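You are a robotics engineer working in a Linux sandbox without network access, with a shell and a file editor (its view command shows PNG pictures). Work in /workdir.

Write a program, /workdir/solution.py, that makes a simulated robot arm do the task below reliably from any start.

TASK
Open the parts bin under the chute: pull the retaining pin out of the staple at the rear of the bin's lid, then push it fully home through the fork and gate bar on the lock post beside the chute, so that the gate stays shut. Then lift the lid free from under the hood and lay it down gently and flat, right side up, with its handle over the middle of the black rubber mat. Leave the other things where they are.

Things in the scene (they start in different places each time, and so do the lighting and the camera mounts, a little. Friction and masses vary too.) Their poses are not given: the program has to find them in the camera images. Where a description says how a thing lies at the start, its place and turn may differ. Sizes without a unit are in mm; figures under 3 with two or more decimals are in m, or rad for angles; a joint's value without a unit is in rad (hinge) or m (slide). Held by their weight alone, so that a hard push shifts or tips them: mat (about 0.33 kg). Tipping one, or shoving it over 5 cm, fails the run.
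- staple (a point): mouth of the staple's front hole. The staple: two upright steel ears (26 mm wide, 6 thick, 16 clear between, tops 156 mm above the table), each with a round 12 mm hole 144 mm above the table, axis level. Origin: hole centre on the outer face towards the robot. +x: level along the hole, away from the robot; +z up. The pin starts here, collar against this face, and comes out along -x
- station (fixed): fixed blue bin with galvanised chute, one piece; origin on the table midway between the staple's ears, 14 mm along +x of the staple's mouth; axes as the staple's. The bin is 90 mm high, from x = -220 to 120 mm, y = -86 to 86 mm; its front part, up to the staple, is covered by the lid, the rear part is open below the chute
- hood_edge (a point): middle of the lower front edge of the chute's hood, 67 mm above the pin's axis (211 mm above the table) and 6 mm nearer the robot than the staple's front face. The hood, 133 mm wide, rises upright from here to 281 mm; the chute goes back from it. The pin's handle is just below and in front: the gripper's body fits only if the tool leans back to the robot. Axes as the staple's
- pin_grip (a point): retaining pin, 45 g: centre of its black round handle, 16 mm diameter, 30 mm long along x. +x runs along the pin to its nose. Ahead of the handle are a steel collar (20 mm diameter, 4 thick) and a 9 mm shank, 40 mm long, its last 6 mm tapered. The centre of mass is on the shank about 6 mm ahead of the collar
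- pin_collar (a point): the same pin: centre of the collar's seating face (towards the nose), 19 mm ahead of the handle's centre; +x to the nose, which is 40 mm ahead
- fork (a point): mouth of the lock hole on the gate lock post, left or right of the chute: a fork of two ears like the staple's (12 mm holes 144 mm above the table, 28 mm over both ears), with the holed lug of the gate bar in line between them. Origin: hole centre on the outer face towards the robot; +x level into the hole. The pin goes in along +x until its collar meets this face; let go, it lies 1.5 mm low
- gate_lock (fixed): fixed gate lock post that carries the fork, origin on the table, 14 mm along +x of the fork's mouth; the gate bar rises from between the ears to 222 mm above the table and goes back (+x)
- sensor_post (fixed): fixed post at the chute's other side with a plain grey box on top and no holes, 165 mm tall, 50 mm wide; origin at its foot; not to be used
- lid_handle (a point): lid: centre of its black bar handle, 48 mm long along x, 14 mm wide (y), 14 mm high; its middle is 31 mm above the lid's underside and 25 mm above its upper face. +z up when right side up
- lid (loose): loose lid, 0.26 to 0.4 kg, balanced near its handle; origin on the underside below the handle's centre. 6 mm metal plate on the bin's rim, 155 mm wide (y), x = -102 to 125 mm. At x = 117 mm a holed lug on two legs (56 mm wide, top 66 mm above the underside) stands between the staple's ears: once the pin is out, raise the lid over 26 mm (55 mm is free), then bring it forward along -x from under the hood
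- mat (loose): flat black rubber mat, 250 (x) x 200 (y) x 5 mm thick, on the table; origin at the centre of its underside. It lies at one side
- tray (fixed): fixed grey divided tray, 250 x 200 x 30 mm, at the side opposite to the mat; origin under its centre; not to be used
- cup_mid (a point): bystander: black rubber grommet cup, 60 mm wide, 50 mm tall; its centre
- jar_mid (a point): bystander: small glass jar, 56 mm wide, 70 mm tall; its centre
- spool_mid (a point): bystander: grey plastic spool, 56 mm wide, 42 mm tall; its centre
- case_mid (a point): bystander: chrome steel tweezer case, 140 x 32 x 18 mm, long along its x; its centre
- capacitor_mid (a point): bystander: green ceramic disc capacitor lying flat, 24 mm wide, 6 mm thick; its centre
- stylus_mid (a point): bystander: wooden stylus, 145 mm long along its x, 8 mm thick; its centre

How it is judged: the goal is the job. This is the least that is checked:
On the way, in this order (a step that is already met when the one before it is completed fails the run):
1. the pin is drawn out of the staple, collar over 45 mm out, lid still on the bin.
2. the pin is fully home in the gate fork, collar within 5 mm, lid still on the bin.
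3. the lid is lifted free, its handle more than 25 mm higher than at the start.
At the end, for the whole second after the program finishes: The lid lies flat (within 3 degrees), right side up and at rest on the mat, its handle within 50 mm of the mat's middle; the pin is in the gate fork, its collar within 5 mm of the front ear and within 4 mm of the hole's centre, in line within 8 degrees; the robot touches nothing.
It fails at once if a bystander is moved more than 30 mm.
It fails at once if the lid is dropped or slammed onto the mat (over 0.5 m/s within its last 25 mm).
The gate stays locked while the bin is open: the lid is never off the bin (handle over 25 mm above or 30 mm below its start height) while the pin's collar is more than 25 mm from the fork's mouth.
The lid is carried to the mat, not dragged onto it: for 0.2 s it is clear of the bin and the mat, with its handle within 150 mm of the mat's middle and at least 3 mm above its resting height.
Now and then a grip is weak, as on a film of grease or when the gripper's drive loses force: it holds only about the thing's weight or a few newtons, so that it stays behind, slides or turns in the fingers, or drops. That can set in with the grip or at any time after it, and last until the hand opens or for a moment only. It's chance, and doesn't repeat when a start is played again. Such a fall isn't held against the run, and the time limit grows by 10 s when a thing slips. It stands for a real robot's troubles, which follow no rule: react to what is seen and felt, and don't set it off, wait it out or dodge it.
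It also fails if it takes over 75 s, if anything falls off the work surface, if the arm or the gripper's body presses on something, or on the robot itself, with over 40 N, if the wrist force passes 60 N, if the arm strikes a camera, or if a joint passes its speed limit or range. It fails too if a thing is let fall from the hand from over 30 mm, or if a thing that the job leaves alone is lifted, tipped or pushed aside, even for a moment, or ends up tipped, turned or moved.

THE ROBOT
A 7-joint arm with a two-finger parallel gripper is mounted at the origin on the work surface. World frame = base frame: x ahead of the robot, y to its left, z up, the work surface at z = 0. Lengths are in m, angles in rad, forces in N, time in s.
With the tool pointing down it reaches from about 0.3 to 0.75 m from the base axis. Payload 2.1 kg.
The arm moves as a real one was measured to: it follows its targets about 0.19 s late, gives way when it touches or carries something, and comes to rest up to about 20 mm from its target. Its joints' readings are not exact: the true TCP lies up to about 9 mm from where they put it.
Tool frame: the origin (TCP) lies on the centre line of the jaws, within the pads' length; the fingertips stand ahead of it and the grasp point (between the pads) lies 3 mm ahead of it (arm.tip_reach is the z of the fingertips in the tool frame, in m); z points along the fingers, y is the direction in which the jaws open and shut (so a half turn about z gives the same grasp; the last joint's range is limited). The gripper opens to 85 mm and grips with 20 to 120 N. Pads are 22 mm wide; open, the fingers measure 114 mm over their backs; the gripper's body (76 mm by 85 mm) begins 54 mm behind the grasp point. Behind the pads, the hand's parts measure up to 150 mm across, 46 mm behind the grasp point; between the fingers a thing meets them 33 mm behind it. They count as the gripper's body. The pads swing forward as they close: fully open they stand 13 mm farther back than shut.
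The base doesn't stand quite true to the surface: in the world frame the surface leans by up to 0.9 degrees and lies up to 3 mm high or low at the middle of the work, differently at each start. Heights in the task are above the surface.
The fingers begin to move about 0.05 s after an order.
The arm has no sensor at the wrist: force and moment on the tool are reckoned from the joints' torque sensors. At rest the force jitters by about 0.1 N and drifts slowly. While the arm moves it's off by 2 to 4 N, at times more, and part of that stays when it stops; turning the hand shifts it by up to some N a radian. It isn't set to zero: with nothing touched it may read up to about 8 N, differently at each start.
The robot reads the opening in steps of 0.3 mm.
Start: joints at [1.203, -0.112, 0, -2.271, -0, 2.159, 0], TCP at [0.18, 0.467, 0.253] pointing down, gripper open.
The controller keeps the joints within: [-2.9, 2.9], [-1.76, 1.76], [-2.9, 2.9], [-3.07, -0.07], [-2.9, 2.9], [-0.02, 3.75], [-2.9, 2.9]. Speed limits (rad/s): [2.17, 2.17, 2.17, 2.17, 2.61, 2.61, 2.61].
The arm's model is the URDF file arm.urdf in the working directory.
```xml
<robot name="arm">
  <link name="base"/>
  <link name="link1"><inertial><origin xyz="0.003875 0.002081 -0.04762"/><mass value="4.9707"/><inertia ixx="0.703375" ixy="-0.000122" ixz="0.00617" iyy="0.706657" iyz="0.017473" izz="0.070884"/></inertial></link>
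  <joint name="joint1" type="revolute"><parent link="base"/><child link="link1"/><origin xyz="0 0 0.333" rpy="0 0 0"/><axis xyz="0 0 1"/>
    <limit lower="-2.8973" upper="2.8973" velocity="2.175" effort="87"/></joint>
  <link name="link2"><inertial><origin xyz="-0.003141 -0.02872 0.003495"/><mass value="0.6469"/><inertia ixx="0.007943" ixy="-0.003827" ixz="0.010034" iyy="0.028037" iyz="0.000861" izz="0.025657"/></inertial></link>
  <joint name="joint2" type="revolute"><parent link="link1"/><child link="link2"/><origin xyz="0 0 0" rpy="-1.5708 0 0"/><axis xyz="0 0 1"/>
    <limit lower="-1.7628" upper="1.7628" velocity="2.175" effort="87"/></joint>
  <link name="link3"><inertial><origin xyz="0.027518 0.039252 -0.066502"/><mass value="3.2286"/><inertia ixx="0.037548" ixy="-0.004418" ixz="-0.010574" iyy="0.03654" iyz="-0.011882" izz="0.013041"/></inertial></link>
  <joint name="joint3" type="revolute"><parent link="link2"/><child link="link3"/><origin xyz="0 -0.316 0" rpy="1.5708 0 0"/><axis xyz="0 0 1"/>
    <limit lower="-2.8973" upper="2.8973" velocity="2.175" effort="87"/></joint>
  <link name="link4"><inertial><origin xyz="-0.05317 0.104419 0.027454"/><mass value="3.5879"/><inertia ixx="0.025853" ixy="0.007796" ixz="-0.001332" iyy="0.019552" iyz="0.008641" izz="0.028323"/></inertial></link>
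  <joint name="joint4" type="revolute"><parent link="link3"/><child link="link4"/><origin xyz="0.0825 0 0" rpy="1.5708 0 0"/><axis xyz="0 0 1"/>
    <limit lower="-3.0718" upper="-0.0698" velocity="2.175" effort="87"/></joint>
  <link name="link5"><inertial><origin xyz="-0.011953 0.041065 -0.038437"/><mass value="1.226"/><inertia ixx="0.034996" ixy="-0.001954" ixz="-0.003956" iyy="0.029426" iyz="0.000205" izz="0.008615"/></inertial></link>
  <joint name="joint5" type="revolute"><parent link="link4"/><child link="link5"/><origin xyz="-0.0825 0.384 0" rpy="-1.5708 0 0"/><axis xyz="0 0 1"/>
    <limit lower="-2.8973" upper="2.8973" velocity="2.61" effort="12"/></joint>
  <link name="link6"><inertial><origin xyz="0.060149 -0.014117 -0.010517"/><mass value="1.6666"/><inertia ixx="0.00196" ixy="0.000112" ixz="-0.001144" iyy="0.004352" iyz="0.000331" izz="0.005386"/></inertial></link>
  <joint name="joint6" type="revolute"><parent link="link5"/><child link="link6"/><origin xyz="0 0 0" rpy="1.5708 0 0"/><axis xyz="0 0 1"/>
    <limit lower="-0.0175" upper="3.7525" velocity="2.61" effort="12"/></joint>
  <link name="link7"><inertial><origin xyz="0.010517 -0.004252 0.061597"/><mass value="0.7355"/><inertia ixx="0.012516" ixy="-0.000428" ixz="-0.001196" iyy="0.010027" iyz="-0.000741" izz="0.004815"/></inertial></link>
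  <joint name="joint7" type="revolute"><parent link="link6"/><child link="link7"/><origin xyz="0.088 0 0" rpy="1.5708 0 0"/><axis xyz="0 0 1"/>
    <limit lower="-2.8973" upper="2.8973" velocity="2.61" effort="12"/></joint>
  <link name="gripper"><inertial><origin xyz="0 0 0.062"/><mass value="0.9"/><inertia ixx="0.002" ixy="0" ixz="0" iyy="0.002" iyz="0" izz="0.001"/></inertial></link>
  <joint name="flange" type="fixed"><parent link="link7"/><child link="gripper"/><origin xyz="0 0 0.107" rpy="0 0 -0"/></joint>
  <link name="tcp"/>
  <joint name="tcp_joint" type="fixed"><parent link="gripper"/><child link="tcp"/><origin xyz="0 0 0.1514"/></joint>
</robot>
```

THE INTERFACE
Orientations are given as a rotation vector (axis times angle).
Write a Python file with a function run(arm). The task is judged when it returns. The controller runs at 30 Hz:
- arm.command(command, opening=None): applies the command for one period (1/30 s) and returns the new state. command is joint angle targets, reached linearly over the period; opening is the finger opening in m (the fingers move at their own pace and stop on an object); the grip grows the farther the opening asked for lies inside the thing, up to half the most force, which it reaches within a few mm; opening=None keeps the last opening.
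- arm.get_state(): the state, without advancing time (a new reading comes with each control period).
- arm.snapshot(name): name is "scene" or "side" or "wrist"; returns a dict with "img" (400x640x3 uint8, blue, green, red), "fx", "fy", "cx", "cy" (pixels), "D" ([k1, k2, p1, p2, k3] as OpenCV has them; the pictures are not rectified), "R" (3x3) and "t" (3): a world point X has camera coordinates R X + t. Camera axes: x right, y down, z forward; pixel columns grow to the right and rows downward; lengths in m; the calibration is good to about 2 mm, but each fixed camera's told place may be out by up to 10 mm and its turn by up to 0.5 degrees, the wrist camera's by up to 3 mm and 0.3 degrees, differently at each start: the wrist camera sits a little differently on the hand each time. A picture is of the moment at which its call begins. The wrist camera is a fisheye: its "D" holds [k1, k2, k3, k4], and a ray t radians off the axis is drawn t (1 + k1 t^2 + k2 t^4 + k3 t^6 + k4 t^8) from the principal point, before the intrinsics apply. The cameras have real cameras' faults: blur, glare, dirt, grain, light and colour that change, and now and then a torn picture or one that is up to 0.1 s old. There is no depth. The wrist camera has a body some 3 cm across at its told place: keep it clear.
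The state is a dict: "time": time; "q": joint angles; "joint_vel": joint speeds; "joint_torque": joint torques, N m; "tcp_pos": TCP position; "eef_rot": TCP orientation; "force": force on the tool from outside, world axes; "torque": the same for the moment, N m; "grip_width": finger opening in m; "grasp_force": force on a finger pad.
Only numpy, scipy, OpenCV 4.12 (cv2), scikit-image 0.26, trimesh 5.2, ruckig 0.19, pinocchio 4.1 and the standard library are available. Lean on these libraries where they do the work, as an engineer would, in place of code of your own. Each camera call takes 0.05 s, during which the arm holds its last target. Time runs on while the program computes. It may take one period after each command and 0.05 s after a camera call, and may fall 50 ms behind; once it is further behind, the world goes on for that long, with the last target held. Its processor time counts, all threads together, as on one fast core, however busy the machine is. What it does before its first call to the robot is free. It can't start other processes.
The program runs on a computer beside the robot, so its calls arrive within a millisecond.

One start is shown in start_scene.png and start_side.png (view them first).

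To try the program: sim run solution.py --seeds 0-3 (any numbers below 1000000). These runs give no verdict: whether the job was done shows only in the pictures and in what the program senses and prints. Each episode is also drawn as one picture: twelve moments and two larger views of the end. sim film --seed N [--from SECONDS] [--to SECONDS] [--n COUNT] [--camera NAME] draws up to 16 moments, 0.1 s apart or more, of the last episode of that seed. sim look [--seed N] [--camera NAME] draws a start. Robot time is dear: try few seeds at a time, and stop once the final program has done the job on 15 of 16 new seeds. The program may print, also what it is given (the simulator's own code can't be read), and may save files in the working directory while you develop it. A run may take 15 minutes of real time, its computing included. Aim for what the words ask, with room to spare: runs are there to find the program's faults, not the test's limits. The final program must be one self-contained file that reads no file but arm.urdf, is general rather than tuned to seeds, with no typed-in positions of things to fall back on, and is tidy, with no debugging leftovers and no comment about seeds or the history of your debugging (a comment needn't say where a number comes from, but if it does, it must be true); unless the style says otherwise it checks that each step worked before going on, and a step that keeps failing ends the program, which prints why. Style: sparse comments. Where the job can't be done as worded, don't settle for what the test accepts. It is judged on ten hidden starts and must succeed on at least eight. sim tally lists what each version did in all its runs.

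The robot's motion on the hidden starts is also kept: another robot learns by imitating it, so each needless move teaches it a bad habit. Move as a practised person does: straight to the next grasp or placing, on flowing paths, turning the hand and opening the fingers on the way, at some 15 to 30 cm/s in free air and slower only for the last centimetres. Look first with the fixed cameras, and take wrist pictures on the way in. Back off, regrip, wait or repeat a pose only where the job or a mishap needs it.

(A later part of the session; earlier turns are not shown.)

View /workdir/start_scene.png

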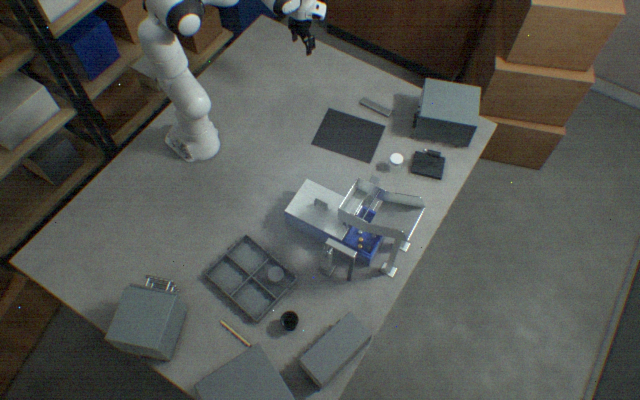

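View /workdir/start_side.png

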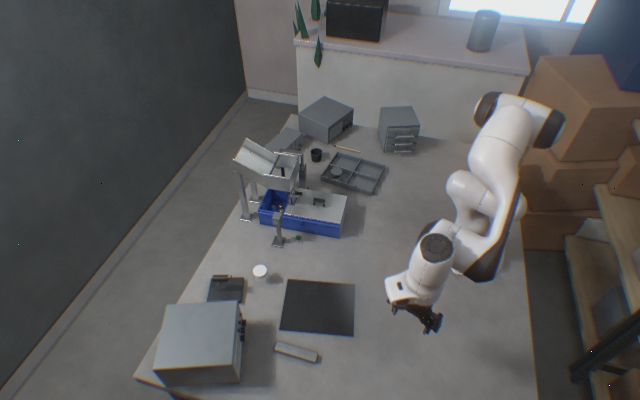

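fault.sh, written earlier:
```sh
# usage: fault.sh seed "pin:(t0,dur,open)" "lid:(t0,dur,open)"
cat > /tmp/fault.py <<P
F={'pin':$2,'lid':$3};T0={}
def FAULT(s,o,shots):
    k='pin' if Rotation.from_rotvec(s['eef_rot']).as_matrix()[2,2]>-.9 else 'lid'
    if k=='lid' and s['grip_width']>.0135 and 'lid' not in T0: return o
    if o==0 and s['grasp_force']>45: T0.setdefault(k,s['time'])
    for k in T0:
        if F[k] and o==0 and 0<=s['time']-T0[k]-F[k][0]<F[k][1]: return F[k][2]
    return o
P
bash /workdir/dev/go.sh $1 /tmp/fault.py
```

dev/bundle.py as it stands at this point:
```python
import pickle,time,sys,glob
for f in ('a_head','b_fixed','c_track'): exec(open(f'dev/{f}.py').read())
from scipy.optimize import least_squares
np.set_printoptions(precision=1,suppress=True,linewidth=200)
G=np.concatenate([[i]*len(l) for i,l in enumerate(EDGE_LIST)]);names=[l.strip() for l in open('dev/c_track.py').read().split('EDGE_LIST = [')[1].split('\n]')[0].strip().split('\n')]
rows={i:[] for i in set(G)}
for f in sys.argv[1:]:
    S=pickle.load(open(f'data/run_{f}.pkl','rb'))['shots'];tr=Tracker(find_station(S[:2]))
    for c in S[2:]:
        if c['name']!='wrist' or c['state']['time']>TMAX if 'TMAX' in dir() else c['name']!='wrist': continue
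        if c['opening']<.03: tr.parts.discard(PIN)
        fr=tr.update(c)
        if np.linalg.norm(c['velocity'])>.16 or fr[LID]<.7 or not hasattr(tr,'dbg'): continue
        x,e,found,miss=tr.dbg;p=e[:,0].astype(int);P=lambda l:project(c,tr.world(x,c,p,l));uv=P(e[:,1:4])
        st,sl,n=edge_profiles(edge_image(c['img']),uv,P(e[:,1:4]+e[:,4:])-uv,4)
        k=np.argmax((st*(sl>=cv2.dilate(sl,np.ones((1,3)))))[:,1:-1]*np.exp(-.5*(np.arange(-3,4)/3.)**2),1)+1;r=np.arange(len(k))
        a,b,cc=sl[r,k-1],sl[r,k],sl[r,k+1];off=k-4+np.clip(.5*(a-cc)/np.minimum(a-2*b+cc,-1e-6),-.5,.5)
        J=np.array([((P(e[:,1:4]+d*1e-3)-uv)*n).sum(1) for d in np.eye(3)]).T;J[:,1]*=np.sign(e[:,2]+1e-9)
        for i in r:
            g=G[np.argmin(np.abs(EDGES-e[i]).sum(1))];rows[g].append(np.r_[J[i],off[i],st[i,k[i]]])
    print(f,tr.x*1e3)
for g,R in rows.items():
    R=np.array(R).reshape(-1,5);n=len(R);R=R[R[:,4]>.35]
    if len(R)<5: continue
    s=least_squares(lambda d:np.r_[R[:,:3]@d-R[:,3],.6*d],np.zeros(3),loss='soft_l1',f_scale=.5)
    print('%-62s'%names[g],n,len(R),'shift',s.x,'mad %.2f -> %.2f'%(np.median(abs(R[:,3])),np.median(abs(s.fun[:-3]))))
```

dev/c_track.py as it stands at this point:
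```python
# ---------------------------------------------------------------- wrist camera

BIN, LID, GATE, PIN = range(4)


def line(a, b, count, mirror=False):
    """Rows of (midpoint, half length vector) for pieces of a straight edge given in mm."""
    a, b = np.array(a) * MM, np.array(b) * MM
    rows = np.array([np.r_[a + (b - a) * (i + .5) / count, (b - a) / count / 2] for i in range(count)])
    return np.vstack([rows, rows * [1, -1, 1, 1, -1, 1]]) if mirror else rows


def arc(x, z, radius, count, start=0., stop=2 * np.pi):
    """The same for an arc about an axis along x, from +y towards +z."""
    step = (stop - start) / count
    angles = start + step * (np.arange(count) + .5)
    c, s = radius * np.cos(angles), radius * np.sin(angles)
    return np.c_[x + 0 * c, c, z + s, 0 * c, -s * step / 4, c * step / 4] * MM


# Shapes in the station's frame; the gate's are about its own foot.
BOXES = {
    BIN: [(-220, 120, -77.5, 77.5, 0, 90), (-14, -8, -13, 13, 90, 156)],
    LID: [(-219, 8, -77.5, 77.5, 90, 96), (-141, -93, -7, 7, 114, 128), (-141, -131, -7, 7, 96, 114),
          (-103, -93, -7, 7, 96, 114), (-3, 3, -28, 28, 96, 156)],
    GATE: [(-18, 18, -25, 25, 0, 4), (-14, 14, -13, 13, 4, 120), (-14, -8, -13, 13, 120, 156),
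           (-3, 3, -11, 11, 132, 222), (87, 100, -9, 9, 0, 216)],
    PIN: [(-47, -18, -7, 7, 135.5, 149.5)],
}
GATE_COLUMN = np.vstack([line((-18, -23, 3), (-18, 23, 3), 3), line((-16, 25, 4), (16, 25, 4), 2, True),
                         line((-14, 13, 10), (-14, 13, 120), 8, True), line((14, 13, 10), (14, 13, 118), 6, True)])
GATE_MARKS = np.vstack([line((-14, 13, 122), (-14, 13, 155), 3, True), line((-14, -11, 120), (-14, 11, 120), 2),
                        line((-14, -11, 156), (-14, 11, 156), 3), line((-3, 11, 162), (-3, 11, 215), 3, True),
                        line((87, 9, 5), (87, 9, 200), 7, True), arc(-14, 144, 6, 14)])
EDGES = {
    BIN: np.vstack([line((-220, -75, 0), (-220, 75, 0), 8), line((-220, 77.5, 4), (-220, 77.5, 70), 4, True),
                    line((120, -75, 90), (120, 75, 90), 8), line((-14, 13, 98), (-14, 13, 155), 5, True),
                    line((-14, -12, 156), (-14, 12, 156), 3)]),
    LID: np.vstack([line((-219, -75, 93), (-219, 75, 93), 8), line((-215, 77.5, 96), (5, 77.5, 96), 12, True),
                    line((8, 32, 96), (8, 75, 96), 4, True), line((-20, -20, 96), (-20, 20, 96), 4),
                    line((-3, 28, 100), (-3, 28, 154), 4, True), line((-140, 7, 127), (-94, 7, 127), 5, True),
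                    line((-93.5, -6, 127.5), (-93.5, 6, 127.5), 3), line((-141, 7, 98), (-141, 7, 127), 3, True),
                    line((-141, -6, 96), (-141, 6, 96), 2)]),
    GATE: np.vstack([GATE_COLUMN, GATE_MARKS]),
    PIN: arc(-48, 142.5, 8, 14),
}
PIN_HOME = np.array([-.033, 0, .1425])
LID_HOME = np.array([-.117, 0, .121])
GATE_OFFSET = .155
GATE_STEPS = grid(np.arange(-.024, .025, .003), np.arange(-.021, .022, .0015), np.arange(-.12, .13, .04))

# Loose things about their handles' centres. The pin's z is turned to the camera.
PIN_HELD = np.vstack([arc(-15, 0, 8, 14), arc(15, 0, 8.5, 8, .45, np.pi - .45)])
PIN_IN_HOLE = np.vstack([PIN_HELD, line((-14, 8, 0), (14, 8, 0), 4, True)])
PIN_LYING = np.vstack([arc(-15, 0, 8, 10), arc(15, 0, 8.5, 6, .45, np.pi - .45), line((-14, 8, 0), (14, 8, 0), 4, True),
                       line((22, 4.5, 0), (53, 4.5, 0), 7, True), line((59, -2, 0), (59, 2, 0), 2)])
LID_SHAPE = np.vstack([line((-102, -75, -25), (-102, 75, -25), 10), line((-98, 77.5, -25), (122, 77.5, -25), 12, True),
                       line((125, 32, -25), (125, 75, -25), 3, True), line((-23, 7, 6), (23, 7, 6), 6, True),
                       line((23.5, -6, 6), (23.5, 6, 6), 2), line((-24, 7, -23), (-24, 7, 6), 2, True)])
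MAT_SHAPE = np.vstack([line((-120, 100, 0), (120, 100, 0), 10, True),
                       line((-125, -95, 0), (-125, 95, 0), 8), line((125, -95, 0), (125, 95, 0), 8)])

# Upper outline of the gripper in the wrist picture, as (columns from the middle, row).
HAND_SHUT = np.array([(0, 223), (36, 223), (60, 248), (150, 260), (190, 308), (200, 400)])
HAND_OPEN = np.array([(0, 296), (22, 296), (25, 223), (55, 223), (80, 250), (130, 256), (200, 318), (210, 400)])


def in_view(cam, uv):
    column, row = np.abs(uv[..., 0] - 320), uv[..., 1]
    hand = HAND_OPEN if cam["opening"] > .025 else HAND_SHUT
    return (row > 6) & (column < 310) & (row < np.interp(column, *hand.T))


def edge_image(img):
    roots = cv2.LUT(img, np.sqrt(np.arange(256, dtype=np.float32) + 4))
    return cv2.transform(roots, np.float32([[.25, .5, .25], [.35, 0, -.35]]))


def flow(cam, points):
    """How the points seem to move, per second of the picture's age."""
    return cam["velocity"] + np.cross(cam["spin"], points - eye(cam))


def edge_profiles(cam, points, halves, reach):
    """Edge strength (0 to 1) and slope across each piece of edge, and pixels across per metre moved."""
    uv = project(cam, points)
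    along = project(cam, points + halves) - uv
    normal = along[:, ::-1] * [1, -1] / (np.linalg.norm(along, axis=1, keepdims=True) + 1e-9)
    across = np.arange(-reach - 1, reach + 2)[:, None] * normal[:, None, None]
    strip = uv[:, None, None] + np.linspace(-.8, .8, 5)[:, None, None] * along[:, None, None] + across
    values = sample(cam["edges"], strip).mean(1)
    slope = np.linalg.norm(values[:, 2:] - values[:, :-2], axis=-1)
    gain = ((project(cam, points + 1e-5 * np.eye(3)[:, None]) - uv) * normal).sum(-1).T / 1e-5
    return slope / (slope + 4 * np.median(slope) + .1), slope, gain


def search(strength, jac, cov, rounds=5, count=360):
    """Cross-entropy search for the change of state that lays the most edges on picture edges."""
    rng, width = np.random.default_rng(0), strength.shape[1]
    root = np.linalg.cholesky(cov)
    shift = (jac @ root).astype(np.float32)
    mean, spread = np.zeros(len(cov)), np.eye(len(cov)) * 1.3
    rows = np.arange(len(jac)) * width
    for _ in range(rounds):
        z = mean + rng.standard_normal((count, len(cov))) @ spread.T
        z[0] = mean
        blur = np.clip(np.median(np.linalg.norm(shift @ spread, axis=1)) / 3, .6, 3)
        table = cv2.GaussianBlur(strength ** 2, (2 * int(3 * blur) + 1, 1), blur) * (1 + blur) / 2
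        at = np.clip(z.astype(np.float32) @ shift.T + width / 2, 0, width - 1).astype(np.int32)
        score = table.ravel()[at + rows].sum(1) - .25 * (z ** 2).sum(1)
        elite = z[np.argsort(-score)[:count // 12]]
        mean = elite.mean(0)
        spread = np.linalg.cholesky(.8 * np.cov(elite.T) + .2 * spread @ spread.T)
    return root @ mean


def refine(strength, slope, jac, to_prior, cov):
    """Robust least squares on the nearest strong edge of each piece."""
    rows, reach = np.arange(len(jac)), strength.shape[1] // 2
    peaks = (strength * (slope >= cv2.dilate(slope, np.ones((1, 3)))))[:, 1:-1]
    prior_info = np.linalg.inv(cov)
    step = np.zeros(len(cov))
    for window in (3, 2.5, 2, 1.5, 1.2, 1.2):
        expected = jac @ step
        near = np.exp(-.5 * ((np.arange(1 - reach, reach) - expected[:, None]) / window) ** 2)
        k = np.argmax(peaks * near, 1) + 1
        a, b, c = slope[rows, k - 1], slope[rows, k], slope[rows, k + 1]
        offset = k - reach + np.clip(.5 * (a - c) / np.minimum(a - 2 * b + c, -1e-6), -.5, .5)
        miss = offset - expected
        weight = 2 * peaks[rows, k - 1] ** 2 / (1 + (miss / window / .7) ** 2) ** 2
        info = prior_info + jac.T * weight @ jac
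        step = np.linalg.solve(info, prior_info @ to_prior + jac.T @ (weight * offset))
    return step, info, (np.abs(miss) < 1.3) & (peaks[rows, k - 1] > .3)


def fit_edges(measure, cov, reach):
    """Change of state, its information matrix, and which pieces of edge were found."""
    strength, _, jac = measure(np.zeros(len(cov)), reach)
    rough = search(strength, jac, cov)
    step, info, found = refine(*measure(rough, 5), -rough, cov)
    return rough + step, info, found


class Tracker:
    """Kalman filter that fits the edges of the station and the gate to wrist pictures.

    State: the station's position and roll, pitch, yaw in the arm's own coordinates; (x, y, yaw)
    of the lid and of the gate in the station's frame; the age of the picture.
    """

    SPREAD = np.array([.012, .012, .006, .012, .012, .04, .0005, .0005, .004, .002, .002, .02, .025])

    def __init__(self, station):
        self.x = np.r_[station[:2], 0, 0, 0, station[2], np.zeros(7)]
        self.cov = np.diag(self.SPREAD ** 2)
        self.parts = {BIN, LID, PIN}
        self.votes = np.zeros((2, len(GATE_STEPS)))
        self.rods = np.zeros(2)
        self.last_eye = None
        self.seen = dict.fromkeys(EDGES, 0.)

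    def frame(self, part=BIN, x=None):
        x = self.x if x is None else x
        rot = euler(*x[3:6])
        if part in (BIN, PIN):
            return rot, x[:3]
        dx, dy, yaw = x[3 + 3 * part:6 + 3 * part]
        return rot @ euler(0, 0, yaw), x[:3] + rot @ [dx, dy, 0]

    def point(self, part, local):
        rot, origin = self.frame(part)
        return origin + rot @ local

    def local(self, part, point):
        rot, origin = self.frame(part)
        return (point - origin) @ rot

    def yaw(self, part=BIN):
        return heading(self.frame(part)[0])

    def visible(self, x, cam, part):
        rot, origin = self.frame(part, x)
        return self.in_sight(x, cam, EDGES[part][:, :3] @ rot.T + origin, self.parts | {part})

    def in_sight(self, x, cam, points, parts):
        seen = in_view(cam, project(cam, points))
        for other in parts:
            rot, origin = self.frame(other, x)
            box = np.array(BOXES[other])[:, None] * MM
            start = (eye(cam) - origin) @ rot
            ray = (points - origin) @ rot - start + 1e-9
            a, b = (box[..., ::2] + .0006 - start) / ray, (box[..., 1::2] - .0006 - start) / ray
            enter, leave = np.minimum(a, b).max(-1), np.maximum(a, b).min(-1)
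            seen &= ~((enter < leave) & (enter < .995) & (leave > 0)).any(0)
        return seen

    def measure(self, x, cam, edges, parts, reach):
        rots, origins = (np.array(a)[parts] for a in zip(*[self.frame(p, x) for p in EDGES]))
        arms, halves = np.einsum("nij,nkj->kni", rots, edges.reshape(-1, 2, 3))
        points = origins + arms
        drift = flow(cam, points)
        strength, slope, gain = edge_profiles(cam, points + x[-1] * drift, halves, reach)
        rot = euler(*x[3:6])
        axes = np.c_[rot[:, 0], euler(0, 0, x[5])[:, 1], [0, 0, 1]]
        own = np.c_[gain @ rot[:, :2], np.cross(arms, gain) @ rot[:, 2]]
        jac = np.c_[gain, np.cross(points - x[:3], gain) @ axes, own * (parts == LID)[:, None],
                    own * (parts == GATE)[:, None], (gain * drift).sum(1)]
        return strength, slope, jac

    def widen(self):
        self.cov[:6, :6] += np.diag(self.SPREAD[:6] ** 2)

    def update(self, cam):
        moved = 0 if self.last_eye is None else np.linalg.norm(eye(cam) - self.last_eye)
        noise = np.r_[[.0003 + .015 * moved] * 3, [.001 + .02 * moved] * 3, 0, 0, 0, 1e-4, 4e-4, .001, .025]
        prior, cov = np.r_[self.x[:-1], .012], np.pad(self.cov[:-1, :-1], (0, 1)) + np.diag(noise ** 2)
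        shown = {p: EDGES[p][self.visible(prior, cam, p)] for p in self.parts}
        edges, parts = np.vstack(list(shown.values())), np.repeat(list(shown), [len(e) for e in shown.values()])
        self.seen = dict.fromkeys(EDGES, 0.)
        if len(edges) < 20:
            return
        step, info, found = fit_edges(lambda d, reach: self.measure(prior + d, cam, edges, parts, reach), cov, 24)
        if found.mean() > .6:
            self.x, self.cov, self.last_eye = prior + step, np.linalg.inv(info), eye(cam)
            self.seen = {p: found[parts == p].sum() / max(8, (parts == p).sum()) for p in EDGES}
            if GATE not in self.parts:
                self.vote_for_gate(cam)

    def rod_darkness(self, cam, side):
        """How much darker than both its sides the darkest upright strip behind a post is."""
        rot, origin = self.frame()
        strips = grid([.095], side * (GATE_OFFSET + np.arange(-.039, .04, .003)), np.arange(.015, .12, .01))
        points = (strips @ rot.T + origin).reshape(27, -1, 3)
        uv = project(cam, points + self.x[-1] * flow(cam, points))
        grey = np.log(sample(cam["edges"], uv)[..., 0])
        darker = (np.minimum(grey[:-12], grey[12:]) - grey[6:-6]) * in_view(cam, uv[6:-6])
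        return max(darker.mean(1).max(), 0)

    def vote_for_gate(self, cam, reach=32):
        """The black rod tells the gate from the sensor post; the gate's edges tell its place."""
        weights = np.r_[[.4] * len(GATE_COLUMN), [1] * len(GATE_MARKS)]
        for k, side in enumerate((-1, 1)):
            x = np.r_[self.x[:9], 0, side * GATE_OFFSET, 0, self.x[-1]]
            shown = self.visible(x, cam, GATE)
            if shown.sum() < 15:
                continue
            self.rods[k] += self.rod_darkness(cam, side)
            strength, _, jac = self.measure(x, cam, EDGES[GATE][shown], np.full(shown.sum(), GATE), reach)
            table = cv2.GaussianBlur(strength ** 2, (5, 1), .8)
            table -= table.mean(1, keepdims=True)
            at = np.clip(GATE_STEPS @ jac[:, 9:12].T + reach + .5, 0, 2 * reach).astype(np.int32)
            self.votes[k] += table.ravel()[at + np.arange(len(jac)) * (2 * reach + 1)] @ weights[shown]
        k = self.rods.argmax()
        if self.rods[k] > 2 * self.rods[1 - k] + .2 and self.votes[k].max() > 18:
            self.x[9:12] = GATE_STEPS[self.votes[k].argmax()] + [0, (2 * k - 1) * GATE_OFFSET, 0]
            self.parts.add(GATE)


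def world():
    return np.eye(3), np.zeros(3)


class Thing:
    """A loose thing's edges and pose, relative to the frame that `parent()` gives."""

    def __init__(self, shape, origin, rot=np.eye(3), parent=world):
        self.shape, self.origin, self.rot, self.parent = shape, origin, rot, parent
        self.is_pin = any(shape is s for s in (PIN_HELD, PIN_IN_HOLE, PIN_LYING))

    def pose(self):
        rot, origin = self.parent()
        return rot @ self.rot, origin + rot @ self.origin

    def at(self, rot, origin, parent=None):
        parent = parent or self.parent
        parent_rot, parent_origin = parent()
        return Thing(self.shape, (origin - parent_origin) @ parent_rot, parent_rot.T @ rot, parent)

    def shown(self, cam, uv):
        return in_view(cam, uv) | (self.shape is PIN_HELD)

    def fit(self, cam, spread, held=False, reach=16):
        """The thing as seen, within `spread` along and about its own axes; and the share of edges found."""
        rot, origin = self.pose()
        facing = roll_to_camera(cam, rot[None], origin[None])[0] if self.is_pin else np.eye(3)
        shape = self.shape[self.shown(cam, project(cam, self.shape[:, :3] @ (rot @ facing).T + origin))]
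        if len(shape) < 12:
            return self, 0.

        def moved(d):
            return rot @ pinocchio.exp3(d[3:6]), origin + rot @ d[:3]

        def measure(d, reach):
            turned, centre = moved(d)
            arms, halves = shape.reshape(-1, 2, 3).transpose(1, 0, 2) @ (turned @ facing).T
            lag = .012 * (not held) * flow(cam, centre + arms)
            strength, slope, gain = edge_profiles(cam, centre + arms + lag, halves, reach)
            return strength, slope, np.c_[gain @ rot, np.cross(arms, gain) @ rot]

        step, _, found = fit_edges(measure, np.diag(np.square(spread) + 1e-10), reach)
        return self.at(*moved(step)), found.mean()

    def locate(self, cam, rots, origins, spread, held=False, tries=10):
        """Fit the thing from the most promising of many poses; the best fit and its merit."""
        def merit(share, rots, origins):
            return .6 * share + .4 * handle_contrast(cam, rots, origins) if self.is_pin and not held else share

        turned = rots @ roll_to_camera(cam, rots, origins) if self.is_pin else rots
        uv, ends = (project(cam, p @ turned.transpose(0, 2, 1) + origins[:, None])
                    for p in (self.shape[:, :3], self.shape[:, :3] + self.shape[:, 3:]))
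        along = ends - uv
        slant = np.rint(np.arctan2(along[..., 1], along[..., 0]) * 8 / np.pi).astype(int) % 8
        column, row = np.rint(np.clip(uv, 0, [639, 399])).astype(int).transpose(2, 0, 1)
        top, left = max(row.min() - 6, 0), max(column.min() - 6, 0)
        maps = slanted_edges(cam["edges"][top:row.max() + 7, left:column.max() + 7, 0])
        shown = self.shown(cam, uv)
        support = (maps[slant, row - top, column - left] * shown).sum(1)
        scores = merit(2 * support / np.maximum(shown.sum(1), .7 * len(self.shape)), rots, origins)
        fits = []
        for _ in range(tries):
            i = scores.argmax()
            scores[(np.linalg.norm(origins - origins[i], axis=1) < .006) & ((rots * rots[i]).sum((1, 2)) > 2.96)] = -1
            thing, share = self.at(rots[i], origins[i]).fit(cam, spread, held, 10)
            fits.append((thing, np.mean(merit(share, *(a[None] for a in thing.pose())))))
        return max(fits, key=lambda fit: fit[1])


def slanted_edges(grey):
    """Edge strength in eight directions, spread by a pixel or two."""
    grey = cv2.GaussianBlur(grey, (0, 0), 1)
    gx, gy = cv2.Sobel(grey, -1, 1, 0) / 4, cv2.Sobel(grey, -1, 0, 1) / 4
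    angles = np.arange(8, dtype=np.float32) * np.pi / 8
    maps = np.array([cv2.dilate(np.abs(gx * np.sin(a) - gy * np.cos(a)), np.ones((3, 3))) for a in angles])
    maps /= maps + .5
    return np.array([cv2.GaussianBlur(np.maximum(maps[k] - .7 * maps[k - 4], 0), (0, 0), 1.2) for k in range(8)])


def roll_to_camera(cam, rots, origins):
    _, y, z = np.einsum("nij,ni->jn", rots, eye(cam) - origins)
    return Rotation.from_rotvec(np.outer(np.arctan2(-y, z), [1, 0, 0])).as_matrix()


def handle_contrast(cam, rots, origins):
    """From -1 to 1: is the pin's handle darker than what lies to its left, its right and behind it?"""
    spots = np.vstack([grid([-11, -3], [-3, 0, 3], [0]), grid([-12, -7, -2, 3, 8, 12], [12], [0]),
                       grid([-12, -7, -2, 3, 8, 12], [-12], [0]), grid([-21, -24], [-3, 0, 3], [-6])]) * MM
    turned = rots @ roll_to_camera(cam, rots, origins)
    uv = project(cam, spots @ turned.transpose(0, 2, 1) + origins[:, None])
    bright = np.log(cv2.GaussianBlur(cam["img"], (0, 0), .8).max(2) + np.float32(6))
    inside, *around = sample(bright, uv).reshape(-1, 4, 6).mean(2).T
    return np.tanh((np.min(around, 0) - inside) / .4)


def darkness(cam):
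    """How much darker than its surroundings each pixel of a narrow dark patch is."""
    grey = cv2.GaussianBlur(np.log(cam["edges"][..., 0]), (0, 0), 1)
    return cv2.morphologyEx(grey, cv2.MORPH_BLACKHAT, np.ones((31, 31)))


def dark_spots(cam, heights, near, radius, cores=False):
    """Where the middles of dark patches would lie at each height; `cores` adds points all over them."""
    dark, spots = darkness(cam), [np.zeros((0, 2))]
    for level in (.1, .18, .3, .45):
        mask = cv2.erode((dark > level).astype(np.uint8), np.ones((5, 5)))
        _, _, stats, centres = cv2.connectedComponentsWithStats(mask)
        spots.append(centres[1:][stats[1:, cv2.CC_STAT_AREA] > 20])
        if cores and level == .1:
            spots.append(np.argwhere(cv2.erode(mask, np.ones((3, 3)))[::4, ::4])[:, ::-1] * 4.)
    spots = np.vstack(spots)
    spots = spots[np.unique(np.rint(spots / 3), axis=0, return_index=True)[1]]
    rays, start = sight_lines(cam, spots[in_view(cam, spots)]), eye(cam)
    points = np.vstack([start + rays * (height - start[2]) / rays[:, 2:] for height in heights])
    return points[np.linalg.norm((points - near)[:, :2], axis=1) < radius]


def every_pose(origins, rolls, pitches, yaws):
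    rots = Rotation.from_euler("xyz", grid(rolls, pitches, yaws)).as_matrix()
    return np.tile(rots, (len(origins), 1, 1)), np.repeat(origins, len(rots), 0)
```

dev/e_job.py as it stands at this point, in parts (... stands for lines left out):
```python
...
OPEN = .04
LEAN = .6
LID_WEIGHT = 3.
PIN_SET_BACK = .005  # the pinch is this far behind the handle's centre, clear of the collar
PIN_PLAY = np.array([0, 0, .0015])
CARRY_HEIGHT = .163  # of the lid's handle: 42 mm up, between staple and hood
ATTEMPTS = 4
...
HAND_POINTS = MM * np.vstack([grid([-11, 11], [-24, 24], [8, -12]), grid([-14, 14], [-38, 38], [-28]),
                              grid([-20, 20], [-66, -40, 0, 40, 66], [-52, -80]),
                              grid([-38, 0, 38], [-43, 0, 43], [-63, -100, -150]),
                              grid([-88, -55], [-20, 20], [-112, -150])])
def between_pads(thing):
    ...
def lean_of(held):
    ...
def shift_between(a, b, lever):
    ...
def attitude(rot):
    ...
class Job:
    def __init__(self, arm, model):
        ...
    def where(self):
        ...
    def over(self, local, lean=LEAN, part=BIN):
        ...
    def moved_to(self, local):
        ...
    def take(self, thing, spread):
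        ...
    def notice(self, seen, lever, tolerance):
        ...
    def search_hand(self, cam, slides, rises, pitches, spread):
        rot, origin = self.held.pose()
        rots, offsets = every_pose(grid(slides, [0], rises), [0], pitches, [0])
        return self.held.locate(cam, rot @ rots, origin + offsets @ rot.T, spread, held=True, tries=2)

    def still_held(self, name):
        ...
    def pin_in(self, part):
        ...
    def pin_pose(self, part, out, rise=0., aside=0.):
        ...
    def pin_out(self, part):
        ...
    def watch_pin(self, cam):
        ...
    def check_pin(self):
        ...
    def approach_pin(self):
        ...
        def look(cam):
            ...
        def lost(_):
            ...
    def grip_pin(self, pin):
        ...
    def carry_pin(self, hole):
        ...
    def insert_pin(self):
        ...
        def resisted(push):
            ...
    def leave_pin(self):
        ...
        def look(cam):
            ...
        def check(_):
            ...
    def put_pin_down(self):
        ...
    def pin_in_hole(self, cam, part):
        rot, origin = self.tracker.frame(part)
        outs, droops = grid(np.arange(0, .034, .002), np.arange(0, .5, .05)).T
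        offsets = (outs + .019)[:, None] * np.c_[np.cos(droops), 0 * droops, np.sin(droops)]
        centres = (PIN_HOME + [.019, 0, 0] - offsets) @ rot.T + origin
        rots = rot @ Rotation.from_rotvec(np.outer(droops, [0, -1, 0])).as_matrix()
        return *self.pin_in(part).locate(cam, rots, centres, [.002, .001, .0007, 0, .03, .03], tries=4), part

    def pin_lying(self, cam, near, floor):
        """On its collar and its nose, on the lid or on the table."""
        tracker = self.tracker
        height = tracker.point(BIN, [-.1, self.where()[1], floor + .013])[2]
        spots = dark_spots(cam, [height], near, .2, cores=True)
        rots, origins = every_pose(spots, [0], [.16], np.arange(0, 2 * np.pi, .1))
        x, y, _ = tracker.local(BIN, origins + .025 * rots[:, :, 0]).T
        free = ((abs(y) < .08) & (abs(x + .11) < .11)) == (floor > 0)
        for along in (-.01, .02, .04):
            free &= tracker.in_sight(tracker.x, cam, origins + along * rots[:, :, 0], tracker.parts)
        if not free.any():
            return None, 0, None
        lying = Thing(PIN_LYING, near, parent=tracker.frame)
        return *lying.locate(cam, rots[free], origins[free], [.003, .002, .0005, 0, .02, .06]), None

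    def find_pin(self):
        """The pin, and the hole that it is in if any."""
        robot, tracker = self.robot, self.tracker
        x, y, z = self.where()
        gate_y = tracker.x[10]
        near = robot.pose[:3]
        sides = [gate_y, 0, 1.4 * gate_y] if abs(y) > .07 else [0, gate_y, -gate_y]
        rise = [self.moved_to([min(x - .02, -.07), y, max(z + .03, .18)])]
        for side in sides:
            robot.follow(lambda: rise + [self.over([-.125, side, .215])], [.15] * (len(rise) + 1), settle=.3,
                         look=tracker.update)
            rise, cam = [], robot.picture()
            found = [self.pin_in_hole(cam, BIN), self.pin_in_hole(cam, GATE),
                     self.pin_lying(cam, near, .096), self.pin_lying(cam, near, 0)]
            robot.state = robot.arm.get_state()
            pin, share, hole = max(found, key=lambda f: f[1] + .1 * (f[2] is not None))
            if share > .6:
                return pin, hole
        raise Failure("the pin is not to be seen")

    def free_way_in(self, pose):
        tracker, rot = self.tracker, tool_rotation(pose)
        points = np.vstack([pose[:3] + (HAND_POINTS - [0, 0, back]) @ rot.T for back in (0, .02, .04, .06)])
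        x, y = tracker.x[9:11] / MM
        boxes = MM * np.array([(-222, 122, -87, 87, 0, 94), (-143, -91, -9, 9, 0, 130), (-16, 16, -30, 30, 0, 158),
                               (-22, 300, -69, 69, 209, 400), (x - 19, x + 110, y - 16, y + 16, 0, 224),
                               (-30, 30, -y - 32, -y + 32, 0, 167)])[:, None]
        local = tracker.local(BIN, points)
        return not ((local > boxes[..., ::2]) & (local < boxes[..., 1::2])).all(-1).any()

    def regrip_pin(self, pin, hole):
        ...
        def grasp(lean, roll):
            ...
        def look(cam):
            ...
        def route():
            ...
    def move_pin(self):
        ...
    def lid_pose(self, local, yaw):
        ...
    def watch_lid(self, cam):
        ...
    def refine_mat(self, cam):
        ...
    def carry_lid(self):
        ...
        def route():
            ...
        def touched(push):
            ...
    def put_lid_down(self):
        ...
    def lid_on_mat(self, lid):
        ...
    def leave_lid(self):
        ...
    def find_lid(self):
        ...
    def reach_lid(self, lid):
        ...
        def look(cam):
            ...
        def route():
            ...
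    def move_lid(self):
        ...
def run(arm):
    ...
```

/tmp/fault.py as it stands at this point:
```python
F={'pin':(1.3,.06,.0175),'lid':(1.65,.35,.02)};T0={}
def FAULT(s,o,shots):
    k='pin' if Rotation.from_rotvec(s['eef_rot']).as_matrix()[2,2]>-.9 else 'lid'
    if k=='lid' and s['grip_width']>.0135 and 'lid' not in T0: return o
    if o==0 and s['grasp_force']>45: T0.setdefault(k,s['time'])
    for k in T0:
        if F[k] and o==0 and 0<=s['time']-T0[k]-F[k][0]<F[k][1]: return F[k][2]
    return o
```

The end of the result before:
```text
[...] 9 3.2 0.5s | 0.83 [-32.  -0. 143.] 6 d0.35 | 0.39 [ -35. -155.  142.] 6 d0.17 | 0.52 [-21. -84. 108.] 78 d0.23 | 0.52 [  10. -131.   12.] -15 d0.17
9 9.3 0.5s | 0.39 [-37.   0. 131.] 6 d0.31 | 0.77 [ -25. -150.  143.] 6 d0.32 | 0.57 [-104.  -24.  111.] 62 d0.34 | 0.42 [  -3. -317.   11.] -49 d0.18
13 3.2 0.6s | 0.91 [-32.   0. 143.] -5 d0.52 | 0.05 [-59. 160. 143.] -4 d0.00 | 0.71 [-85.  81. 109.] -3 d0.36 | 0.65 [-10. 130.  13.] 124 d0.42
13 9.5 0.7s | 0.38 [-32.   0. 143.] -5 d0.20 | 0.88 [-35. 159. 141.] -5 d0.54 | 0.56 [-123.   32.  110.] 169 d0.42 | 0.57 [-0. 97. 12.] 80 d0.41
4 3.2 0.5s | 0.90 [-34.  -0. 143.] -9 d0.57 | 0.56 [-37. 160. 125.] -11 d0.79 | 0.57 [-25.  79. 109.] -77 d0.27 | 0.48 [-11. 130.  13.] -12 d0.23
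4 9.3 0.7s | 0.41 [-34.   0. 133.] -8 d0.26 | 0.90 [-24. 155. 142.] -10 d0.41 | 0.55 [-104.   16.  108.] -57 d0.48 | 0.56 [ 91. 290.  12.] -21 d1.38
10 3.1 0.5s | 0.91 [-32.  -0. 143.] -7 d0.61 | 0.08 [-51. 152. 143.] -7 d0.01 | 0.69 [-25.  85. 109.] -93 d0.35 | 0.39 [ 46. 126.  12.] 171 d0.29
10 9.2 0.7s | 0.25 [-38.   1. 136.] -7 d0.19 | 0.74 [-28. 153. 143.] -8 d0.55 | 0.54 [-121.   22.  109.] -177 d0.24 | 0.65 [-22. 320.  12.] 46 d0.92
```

```bash
cd /workdir; python - <<'E'
s=open('dev/c_track.py').read()
s=s.replace('''    def locate(self''','''    def merit(self, cam, share, rots, origins):
        if self.is_pin and self.shape is not PIN_HELD:
            return .6 * share + .4 * handle_contrast(cam, rots, origins)
        return share

    def confirm(self, cam, spread, held=False):
        thing, share = self.fit(cam, spread, held, 10)
        return thing, np.mean(self.merit(cam, share, *(a[None] for a in thing.pose())))

    def locate(self''')
a=s.index('        def merit(share, rots');b=s.index('        turned = rots @ roll_to_camera(cam, rots, origins) if self.is_pin')
s=s[:a]+s[b:]
s=s.replace("scores = merit(2 *","scores = self.merit(cam, 2 *").replace('''            thing, share = self.at(rots[i], origins[i]).fit(cam, spread, held, 10)
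            fits.append((thing, np.mean(merit(share, *(a[None] for a in thing.pose())))))
        return max(fits, key=lambda fit: fit[1])''','''            fits.append(self.at(rots[i], origins[i]).confirm(cam, spread, held))
        return sorted(fits, key=lambda fit: -fit[1])''').replace("many poses; the best fit and its merit.","many poses; the fits and their merits, best first.")
open('dev/c_track.py','w').write(s)
s=open('dev/e_job.py').read()
s=s.replace("held=True, tries=2)","held=True, tries=2)[0]").replace("tries=20)","tries=20)[0]")
s=s.replace("return *self.pin_in(part).locate(cam, rots, centres, [.002, .001, .0007, 0, .03, .03], tries=4), part","fits = self.pin_in(part).locate(cam, rots, centres, [.002, .001, .0007, 0, .03, .03], tries=4)\n        return [(*fits[0], part)]")
s=s.replace("            return None, 0, None\n","            return []\n").replace("return *lying.locate(cam, rots[free], origins[free], [.003, .002, .0005, 0, .02, .06]), None","fits = lying.locate(cam, rots[free], origins[free], [.003, .002, .0005, 0, .02, .06])\n        return [(*fit, None) for fit in fits[:4]]")
s=s.replace("        x, y, _ = tracker.local(BIN, origins + .025","        x, y, _ = tracker.local(BIN, spots).T\n        spots = spots[(abs(y) > .03) | (x < -.035)]\n        x, y, _ = tracker.local(BIN, origins + .025")
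s=s.replace('''        rots, origins = every_pose(spots, [0], [.16], np.arange(0, 2 * np.pi, .1))
        x, y, _ = tracker.local(BIN, spots).T
        spots = spots[(abs(y) > .03) | (x < -.035)]
''','''        x, y, _ = tracker.local(BIN, spots).T
        rots, origins = every_pose(spots[(abs(y) > .03) | (x < -.035)], [0], [.16], np.arange(0, 2 * np.pi, .1))
''')
a=s.index('    def find_pin');b=s.index('    def free_way_in')
s=s[:a]+'''    def find_pin(self):
        """The pin, and the hole that it is in if any. A doubtful find needs a second view."""
        robot, tracker = self.robot, self.tracker
        x, y, z = self.where()
        near, doubtful = robot.pose[:3], []
        rise = [self.moved_to([min(x - .02, -.07), y, max(z + .03, .18)])]
        for side in tracker.x[10] * np.array([1, .55, 0, 1.3] if abs(y) > .07 else [0, .5, 1, -.5]):
            robot.follow(lambda: rise + [self.over([-.125, side, .215])], [.15] * (len(rise) + 1), settle=.3,
                         look=tracker.update)
            rise, cam = [], robot.picture()
            again = [(*pin.confirm(cam, [.001, .001, .001, 0, .02, .02]), merit, hole) for pin, merit, hole in doubtful]
            sure = [(pin, (new + old) / 2, hole) for pin, new, old, hole in again if min(new, old) > .58]
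            if not sure:
                doubtful = self.pin_in_hole(cam, BIN) + self.pin_in_hole(cam, GATE)
                if max(merit for _, merit, _ in doubtful) < .76:
                    doubtful += self.pin_lying(cam, near, .096) + self.pin_lying(cam, near, 0)
                sure = [find for find in doubtful if find[1] >= .76]
            robot.state = robot.arm.get_state()
            if sure:
                pin, _, hole = max(sure, key=lambda find: find[1])
                return pin, hole
        raise Failure("the pin is not to be seen")

'''+s[b:]
open('dev/e_job.py','w').write(s)
E
sed -i "s/    if k=='lid' and s\['grip_width'\]>.0135 and 'lid' not in T0: return o/    if k=='lid' and not .012<s['grip_width']<.0131 and 'lid' not in T0: return o/" dev/fault.sh
bash dev/fault.sh 16 "(1.05,.35,.021)" "(1.0,.35,.02)"; bash dev/fault.sh 18 "(1.15,.25,.0156)" "(1.65,.35,.02)"
```

```text
seed 16: ran (39.43 s, 3.42 s of it while the program computed)
  peaks (forces smoothed over 0.04 s; joint_speed as a share of its limit): {'wrist_N': 19.9, 'joint_speed': 0.36}
  printed:
    Mishap: the pin slipped out of the fingers.
      8.2 find_pin (array([-71. ,  71.9, 108. ]), array([ -0.2,   9. , -57.7]), None)
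      11.6 regrip_pin 
      16.7 insert_pin out -0.5
      20.8 notice (True, array([-0.1,  1.2, -1.5]), np.float64(-0.02))
    Mishap: the lid slipped out of the fingers.
      26.0 find_lid (array([-138.1,   -7.2,   80. ]), array([-16.1,  11. , -10.7]))
    Mishap: the hand met something.
    Mishap: the hand met something.
      31.2 find_lid (array([-146.2,   -0.8,  120. ]), array([-0.8, -0.6, -3.6]))
      38.0 lid_on_mat (array([ 0.1,  1. , 33.6]), np.True_)
    Done: the pin is in the fork and the lid is on the mat.
1 run
seed 18: ran (26.77 s, 1.45 s of it while the program computed)
  peaks (forces smoothed over 0.04 s; joint_speed as a share of its limit): {'wrist_N': 6.46, 'joint_speed': 0.56}
  printed:
      9.3 insert_pin out -3.9
    Mishap: the lid slipped out of the fingers.
      17.5 find_lid (array([-207. , -161.6,   31. ]), array([ 0.1, -1.1, -9.7]))
      25.3 lid_on_mat (array([-0.3, -0.8, 29.8]), np.True_)
    Done: the pin is in the fork and the lid is on the mat.
1 run
```

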